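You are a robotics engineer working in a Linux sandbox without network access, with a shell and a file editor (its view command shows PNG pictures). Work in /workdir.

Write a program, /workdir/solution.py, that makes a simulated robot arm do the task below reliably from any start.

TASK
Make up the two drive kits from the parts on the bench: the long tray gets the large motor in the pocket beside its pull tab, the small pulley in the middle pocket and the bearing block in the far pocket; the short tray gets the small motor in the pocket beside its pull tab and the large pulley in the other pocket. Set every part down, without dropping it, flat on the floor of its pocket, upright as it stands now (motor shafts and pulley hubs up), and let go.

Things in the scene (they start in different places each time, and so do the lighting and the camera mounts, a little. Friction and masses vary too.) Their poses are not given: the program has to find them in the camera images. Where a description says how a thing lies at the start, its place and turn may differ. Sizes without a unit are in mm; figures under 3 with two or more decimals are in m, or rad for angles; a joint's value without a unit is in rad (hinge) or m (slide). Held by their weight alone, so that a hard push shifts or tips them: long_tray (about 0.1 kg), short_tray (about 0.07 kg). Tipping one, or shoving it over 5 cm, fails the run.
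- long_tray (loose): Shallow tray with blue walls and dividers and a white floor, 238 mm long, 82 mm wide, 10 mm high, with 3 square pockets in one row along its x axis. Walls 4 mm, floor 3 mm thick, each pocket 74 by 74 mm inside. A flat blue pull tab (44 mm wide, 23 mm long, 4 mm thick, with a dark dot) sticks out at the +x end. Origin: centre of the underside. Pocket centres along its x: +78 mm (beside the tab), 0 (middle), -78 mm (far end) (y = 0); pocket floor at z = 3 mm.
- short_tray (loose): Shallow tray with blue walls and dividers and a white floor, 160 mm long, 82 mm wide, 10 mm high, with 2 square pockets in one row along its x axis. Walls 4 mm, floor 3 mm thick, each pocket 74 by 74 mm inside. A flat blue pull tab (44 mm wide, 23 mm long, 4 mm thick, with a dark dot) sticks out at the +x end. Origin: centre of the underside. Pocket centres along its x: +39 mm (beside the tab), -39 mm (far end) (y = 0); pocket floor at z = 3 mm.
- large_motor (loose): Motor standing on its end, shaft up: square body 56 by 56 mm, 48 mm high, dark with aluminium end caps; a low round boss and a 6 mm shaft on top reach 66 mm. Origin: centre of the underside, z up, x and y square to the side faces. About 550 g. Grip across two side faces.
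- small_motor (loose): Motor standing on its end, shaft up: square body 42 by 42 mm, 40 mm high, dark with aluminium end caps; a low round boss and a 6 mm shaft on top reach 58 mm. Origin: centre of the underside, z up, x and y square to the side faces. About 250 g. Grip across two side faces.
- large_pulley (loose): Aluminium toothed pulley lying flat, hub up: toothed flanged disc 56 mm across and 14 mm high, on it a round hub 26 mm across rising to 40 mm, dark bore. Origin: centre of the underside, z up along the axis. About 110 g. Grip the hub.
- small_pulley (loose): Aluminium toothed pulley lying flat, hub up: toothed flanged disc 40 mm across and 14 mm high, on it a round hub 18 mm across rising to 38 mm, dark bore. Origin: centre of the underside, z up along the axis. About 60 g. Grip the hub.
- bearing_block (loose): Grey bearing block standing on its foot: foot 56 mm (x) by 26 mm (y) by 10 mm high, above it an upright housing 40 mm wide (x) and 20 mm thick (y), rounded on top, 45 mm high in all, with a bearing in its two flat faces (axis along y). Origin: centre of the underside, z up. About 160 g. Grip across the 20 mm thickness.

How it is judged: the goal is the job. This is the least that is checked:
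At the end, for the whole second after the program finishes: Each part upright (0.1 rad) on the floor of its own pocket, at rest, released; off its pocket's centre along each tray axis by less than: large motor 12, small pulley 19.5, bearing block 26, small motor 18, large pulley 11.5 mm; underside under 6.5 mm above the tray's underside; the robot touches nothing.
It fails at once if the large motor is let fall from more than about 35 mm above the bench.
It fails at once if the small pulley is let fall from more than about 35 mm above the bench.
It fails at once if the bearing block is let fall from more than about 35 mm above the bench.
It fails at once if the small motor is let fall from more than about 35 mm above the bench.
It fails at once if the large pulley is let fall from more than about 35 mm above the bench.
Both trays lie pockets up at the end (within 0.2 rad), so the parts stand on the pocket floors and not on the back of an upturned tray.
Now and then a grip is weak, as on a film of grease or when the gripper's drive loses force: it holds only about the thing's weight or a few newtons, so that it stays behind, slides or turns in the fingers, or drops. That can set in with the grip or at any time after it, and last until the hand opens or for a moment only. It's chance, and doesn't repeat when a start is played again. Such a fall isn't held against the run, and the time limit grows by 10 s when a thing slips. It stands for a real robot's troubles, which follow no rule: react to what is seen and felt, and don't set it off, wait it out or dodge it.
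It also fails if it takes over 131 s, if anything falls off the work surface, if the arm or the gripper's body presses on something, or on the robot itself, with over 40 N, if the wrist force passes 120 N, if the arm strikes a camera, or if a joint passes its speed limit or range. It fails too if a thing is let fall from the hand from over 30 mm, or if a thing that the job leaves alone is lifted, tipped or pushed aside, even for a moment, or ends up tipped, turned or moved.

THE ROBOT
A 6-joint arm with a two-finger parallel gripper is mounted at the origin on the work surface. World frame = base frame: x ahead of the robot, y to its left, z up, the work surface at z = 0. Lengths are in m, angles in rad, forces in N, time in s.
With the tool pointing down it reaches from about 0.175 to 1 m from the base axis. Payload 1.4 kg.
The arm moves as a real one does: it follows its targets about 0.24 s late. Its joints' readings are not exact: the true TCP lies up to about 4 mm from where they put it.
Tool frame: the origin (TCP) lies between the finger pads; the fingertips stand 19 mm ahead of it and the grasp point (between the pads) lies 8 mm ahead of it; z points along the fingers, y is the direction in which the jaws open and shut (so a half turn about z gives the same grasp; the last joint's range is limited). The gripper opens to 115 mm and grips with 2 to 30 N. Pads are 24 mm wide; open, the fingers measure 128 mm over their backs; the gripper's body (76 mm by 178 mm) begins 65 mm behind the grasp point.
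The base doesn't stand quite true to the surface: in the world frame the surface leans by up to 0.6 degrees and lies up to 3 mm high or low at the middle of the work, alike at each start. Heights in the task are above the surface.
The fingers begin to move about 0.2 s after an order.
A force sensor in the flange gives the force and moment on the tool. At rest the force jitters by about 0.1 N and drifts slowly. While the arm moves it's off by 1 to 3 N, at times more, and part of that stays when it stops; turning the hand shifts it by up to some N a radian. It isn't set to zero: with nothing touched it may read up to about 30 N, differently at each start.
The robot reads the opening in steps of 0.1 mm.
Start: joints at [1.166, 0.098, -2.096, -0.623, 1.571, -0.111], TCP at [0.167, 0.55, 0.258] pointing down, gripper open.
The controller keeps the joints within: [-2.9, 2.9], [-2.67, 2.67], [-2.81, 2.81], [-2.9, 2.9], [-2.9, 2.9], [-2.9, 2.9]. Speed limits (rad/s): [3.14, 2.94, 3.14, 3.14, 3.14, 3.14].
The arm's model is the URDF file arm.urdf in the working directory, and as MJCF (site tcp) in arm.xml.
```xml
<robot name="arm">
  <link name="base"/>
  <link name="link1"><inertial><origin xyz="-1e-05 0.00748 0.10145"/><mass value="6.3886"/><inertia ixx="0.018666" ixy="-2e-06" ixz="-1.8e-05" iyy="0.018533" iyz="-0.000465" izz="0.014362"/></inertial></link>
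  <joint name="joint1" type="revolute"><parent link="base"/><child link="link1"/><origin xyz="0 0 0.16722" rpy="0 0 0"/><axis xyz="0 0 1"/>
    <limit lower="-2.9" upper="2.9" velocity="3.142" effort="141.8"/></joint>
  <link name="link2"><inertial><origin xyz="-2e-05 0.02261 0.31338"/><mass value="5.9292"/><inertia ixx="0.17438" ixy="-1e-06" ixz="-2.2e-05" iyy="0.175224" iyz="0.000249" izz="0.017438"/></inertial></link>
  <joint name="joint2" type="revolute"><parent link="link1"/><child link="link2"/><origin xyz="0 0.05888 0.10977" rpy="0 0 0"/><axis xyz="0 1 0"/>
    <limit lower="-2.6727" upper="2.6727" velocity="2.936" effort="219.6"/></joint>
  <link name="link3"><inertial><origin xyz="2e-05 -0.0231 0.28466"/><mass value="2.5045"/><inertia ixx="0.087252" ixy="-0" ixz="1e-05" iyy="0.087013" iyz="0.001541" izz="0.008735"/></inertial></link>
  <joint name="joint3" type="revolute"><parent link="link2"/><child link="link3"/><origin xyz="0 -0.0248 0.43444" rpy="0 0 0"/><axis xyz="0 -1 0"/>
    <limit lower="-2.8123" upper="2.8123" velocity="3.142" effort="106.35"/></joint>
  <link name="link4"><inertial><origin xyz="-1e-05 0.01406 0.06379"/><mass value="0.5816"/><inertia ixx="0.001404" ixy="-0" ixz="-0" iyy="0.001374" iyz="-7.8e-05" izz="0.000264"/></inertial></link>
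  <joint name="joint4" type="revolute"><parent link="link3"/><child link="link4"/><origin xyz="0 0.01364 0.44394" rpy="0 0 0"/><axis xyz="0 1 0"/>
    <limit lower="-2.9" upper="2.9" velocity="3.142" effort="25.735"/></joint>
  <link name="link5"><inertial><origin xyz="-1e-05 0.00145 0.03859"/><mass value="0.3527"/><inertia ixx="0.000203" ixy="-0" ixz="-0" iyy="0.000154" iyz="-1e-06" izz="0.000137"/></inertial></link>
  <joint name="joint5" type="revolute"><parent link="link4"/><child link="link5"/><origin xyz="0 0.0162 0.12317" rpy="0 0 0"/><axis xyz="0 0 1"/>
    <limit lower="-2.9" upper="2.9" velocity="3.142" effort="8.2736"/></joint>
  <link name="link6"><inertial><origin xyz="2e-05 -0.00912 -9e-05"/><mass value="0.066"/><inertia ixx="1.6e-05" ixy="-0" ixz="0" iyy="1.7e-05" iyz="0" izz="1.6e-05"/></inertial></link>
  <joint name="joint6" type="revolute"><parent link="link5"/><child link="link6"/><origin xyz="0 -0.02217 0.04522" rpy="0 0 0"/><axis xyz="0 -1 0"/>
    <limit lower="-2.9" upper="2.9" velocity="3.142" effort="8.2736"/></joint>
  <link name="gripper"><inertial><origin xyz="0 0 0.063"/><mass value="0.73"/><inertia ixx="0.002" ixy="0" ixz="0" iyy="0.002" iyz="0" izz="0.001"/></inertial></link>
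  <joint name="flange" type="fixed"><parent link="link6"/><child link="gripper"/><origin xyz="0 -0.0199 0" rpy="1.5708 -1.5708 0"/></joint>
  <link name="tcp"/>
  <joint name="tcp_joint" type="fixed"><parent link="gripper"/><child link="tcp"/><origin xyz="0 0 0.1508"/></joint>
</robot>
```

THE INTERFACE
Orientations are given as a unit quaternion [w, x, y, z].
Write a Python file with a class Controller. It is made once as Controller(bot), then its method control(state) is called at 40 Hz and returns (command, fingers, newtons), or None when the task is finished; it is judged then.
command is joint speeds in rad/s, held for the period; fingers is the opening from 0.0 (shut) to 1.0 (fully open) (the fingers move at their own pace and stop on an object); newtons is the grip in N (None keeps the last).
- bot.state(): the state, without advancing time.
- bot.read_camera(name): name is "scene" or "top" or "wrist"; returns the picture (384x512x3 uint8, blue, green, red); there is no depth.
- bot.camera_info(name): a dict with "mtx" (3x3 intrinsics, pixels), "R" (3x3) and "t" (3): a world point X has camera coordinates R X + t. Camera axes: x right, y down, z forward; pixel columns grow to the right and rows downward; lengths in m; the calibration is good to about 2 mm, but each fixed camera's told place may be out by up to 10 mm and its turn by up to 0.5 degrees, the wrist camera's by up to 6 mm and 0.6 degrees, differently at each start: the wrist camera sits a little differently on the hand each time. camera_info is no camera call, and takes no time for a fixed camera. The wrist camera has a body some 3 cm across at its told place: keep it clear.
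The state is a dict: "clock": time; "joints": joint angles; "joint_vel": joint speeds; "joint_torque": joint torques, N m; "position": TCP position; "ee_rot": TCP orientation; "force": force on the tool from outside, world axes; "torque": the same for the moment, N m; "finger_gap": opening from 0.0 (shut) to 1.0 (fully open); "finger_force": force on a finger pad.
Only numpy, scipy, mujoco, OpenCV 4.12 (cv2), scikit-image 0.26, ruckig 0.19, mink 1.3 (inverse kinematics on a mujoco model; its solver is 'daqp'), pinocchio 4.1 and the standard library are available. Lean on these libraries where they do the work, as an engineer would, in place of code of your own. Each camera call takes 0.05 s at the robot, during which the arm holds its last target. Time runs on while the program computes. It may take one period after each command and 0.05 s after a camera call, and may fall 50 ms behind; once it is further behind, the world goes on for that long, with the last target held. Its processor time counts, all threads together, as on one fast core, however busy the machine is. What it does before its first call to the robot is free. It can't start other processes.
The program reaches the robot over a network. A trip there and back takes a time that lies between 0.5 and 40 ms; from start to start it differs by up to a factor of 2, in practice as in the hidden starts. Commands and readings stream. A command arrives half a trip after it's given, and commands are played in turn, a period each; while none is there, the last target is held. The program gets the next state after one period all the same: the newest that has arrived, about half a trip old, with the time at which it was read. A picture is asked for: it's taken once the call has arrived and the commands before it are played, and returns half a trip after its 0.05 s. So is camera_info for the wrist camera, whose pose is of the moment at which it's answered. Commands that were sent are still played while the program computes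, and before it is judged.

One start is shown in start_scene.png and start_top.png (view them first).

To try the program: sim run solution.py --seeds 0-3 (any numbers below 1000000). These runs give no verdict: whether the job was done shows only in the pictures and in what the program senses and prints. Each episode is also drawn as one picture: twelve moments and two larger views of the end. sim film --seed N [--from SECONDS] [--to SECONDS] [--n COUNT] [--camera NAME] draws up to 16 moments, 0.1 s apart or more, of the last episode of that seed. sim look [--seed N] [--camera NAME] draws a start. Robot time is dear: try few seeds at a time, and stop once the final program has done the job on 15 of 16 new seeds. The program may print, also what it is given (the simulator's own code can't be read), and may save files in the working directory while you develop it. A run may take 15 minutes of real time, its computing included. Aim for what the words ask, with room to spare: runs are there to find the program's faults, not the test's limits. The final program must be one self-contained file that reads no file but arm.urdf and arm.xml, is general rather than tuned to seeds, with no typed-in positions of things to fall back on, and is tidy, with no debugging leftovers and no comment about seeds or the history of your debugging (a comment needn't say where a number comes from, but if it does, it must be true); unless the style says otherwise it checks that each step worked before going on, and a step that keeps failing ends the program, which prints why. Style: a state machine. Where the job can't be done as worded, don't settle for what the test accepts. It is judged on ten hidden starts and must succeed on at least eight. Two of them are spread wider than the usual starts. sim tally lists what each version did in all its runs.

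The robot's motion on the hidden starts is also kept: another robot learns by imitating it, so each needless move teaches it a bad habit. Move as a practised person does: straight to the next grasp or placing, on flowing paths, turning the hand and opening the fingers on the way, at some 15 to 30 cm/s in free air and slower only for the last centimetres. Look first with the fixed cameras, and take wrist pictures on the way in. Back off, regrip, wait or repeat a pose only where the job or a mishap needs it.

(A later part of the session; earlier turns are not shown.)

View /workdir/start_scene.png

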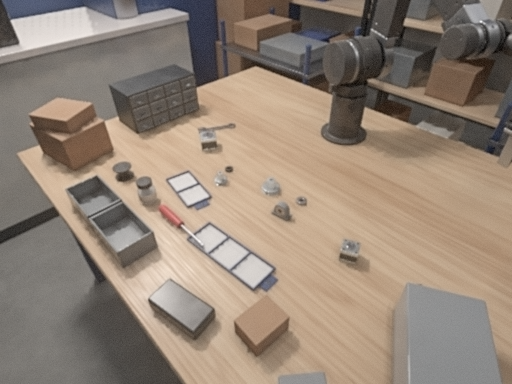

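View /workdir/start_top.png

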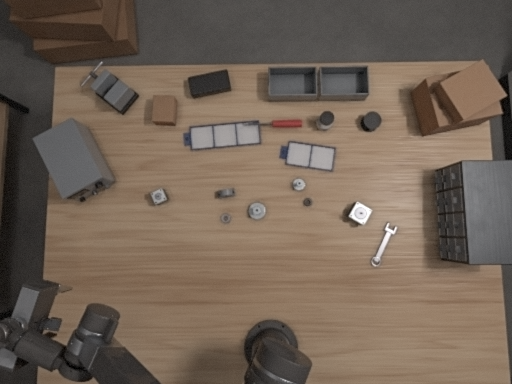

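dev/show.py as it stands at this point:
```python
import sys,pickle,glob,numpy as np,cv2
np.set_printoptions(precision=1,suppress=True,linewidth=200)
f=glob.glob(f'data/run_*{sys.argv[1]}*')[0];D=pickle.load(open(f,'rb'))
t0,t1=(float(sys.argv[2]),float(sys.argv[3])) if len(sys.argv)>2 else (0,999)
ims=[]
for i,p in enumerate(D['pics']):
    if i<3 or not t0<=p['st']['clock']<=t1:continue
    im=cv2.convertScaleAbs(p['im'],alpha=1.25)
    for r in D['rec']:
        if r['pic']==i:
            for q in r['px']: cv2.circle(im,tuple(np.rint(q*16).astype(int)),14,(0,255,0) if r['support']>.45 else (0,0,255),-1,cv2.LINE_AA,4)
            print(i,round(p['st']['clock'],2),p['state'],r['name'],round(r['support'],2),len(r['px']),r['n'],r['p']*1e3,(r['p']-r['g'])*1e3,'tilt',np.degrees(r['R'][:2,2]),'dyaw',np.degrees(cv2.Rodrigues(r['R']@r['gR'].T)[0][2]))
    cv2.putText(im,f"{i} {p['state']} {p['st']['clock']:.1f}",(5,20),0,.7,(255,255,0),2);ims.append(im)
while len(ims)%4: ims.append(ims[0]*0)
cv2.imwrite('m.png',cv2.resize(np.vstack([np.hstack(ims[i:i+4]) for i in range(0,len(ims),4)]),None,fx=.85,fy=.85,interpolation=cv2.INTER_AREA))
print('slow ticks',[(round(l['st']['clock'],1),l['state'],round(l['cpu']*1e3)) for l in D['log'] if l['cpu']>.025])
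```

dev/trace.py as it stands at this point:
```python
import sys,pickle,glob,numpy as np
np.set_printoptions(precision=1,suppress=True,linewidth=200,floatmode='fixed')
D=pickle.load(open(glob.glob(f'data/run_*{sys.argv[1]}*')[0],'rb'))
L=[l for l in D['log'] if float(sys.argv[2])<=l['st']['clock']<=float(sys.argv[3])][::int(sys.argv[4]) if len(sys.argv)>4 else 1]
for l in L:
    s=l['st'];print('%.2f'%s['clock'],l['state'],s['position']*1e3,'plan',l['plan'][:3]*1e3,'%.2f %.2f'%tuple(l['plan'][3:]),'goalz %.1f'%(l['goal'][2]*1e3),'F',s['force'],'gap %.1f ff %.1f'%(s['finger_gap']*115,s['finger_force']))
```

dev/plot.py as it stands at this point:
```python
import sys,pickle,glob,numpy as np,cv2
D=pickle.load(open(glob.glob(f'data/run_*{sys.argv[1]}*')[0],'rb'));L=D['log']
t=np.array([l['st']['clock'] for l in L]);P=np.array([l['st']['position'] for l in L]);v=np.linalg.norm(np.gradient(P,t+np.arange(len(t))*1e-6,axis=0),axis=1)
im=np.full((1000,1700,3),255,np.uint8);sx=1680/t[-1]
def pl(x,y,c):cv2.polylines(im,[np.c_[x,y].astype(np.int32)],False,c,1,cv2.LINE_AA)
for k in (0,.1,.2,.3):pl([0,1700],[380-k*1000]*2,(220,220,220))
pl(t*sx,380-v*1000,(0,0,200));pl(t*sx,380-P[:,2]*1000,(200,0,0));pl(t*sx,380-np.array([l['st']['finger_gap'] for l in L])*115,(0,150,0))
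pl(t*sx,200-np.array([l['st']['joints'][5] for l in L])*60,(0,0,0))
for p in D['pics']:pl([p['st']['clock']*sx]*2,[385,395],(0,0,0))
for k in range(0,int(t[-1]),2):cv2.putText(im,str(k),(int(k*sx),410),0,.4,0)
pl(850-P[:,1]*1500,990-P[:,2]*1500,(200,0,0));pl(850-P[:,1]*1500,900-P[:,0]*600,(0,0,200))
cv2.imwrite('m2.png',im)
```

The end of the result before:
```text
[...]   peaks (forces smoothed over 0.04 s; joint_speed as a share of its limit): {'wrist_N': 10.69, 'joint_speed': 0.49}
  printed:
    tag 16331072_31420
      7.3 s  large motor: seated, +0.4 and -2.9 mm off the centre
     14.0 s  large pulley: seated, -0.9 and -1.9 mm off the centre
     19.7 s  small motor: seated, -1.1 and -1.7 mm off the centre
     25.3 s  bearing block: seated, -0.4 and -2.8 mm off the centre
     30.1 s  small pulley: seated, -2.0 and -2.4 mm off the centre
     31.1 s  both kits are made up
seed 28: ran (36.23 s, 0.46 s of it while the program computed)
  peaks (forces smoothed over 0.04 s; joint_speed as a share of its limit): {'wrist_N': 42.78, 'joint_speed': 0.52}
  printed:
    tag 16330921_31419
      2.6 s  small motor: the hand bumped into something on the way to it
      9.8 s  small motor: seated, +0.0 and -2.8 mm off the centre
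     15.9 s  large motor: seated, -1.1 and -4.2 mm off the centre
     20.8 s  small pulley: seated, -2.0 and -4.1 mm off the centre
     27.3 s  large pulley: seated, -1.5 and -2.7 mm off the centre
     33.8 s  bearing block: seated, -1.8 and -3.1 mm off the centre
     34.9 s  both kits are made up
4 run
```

```bash
cd /workdir; python3 dev/show.py 16330921 0 10; python3 dev/trace.py 16330921 1.6 4.2 3; python3 dev/plot.py 16330883; sim film --seed 28 --from 1.5 --to 6 --n 12; cp pics/part_0_28.png m1.png
```

View /workdir/m1.png

View /workdir/m.png

View /workdir/m2.png

```text
3 2.3 APPROACH small motor 0.67 244 5 [430.  480.   -5.5] [  6.  -11.4  -5.5] tilt [ 0. -0.] dyaw [-7.6]
4 3.88 SEARCH small motor 0.78 200 10 [425.7 496.1  -7.8] [-4.4 16.2 -2.3] tilt [ 0. -0.] dyaw [45.3]
5 4.41 APPROACH small motor 0.78 200 5 [425.3 495.6  -8.7] [-0.3 -0.5 -0.9] tilt [ 0. -0.] dyaw [0.2]
6 6.14 LIFT small motor 0.75 220 1 [-2.7  0.5 34.4] [-0.4  0.5 -2.5] tilt [ 0.4 -0.1] dyaw [0.2]
7 8.02 CARRY small motor 0.71 240 1 [-2.7  0.3 34.5] [-0.  -0.2  0. ] tilt [0.4 0.3] dyaw [0.1]
7 8.02 CARRY short tray 0.74 149 4 [638.5 102.3  -4.6] [-3.6  2.5  0.8] tilt [0. 0.] dyaw [-1.5]
8 9.68 RELEASE short tray 0.68 111 4 [638.8 102.3  -5. ] [ 0.3 -0.1 -0.3] tilt [0.1 0.1] dyaw [0.]
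8 9.68 RELEASE small motor 0.74 243 1 [636.  141.3  -5.5] [ 1.3  0.1 -0. ] tilt [ 0.  -0.1] dyaw [-0.3]
slow ticks [(0.0, 'SURVEY', 816), (3.9, 'SEARCH', 35), (4.0, 'SEARCH', 30), (32.3, 'CARRY', 25), (32.4, 'CARRY', 53), (32.4, 'CARRY', 33)]
1.60 APPROACH [270.0 526.7 173.5] plan [331.7 512.3 136.3] 0.98 0.00 goalz 34.0 F [-6.6  3.9 10.8] gap 62.0 ff 0.0
1.68 APPROACH [288.0 522.5 161.0] plan [350.0 508.1 131.5] 0.94 0.00 goalz 34.0 F [-5.3  2.6  8.6] gap 62.0 ff 0.0
1.75 APPROACH [306.0 518.1 149.6] plan [368.2 504.0 129.1] 0.91 0.00 goalz 34.0 F [-5.5  2.9  7.4] gap 62.0 ff 0.0
1.82 APPROACH [324.0 513.7 140.4] plan [385.8 500.0 124.9] 0.88 0.00 goalz 34.0 F [-5.6  1.7  9.6] gap 62.0 ff 0.0
1.90 APPROACH [342.1 509.4 133.9] plan [400.4 496.7 117.2] 0.85 0.00 goalz 34.0 F [-6.2 -0.3  9.1] gap 62.0 ff 0.0
1.98 APPROACH [360.3 505.6 129.5] plan [411.5 494.2 106.7] 0.83 0.00 goalz 34.0 F [-4.8  3.1 10.7] gap 62.0 ff 0.0
2.05 APPROACH [377.5 502.3 124.9] plan [419.1 492.5  95.5] 0.82 0.00 goalz 34.0 F [-5.8  2.4 10.0] gap 62.0 ff 0.0
2.12 APPROACH [392.6 499.2 118.2] plan [423.0 491.6  84.2] 0.81 0.00 goalz 34.0 F [-5.4  3.2 10.3] gap 62.0 ff 0.0
2.20 APPROACH [404.5 496.4 109.2] plan [424.0 491.4  73.0] 0.81 0.00 goalz 34.0 F [-6.4  1.5 10.0] gap 62.0 ff 0.0
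2.33 APPROACH [417.0 492.9  91.2] plan [424.0 491.4  61.8] 0.81 0.00 goalz 34.0 F [-5.5  2.7 10.2] gap 62.0 ff 0.0
2.40 GRIP [420.4 491.5  80.5] plan [424.0 491.3  50.6] 0.81 0.00 goalz 28.5 F [-4.7  3.0  8.2] gap 62.0 ff 0.0
2.48 GRIP [422.1 491.2  72.0] plan [424.6 490.3  40.8] 0.80 0.00 goalz 28.5 F [-5.5  2.9  9.0] gap 62.0 ff 0.0
2.55 GRIP [423.4 491.7  64.1] plan [426.0 487.6  34.3] 0.77 0.00 goalz 28.5 F [-6.9  1.9  9.8] gap 62.0 ff 0.0
2.62 SEARCH [425.7 492.0  56.7] plan [427.2 485.3  42.5] 0.74 0.00 goalz 0.0 F [-13.5  -7.9  50.0] gap 62.0 ff 19.7
2.70 SEARCH [432.4 494.8  55.4] plan [427.7 484.4  62.4] 0.74 0.00 goalz 0.0 F [-7.1 -5.5 55.5] gap 62.0 ff 21.4
2.77 SEARCH [434.6 493.4  52.8] plan [428.9 482.1  68.6] 0.74 0.00 goalz 0.0 F [-0.0  1.7 20.2] gap 62.0 ff 5.2
2.85 SEARCH [428.9 487.8  49.3] plan [429.9 480.2  76.3] 0.74 0.00 goalz 0.0 F [-5.8  3.2  7.8] gap 62.0 ff 0.2
2.92 SEARCH [427.1 484.4  54.4] plan [430.0 480.0  87.4] 0.74 0.00 goalz 0.0 F [-7.1  3.4  7.8] gap 62.0 ff 0.0
3.00 SEARCH [427.9 483.2  64.0] plan [430.0 480.0 100.1] 0.74 0.00 goalz 0.0 F [-7.8  4.7  9.0] gap 62.0 ff 0.6
3.08 SEARCH [429.6 482.5  75.0] plan [430.0 480.0 112.8] 0.74 0.00 goalz 0.0 F [-6.6  2.8  9.0] gap 62.0 ff 0.0
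3.15 SEARCH [430.6 482.1  86.5] plan [430.0 480.0 125.6] 0.74 0.00 goalz 0.0 F [-5.1  3.1  8.0] gap 62.0 ff 0.0
3.23 SEARCH [430.9 481.7  98.2] plan [430.0 480.0 138.1] 0.74 0.00 goalz 0.0 F [-5.7  3.2  9.3] gap 62.0 ff 0.0
3.30 SEARCH [430.7 481.2 110.0] plan [430.0 480.0 148.8] 0.74 0.00 goalz 0.0 F [-5.3  2.7  9.8] gap 62.0 ff 0.0
3.38 SEARCH [430.5 480.9 122.2] plan [430.0 480.0 155.9] 0.74 0.00 goalz 0.0 F [-6.0  2.4  9.6] gap 62.0 ff 0.0
3.45 SEARCH [430.7 481.0 134.4] plan [430.0 480.0 159.3] 0.74 0.00 goalz 0.0 F [-5.2  2.9  8.5] gap 62.0 ff 0.0
3.52 SEARCH [431.0 481.2 145.2] plan [430.0 480.0 160.0] 0.74 0.00 goalz 0.0 F [-5.3  2.8  9.4] gap 62.0 ff 0.0
3.60 SEARCH [431.2 481.3 153.1] plan [430.0 480.0 160.0] 0.74 0.00 goalz 0.0 F [-6.5  3.1  9.7] gap 62.0 ff 0.0
3.67 SEARCH [431.1 481.2 157.3] plan [430.0 480.0 160.0] 0.74 0.00 goalz 0.0 F [-6.7  2.8  9.8] gap 62.0 ff 0.0
3.75 SEARCH [430.8 480.8 158.6] plan [430.0 480.0 160.0] 0.74 0.00 goalz 0.0 F [-6.1  2.5  9.2] gap 62.0 ff 0.0
3.83 SEARCH [430.5 480.4 158.7] plan [430.0 480.0 160.0] 0.74 0.00 goalz 0.0 F [-6.1  2.5  9.3] gap 62.0 ff 0.0
3.96 SEARCH [430.3 480.2 158.8] plan [430.0 480.0 160.0] 0.74 0.00 goalz 0.0 F [-6.5  2.7  9.1] gap 62.0 ff 0.0
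4.03 APPROACH [430.4 480.3 159.3] plan [430.0 480.0 160.0] 0.74 0.00 goalz 26.2 F [-6.4  2.7  8.8] gap 62.0 ff 0.0
4.11 APPROACH [430.5 480.4 159.8] plan [429.8 480.9 158.0] 0.74 0.00 goalz 26.2 F [-6.1  2.7  9.5] gap 62.0 ff 0.0
4.18 APPROACH [430.6 480.5 160.2] plan [428.8 484.6 150.0] 0.75 0.00 goalz 26.2 F [-6.3  2.8  9.7] gap 62.0 ff 0.0
picture: /workdir/pics/part_1_28.png
cp: cannot stat 'pics/part_0_28.png': No such file or directory
```

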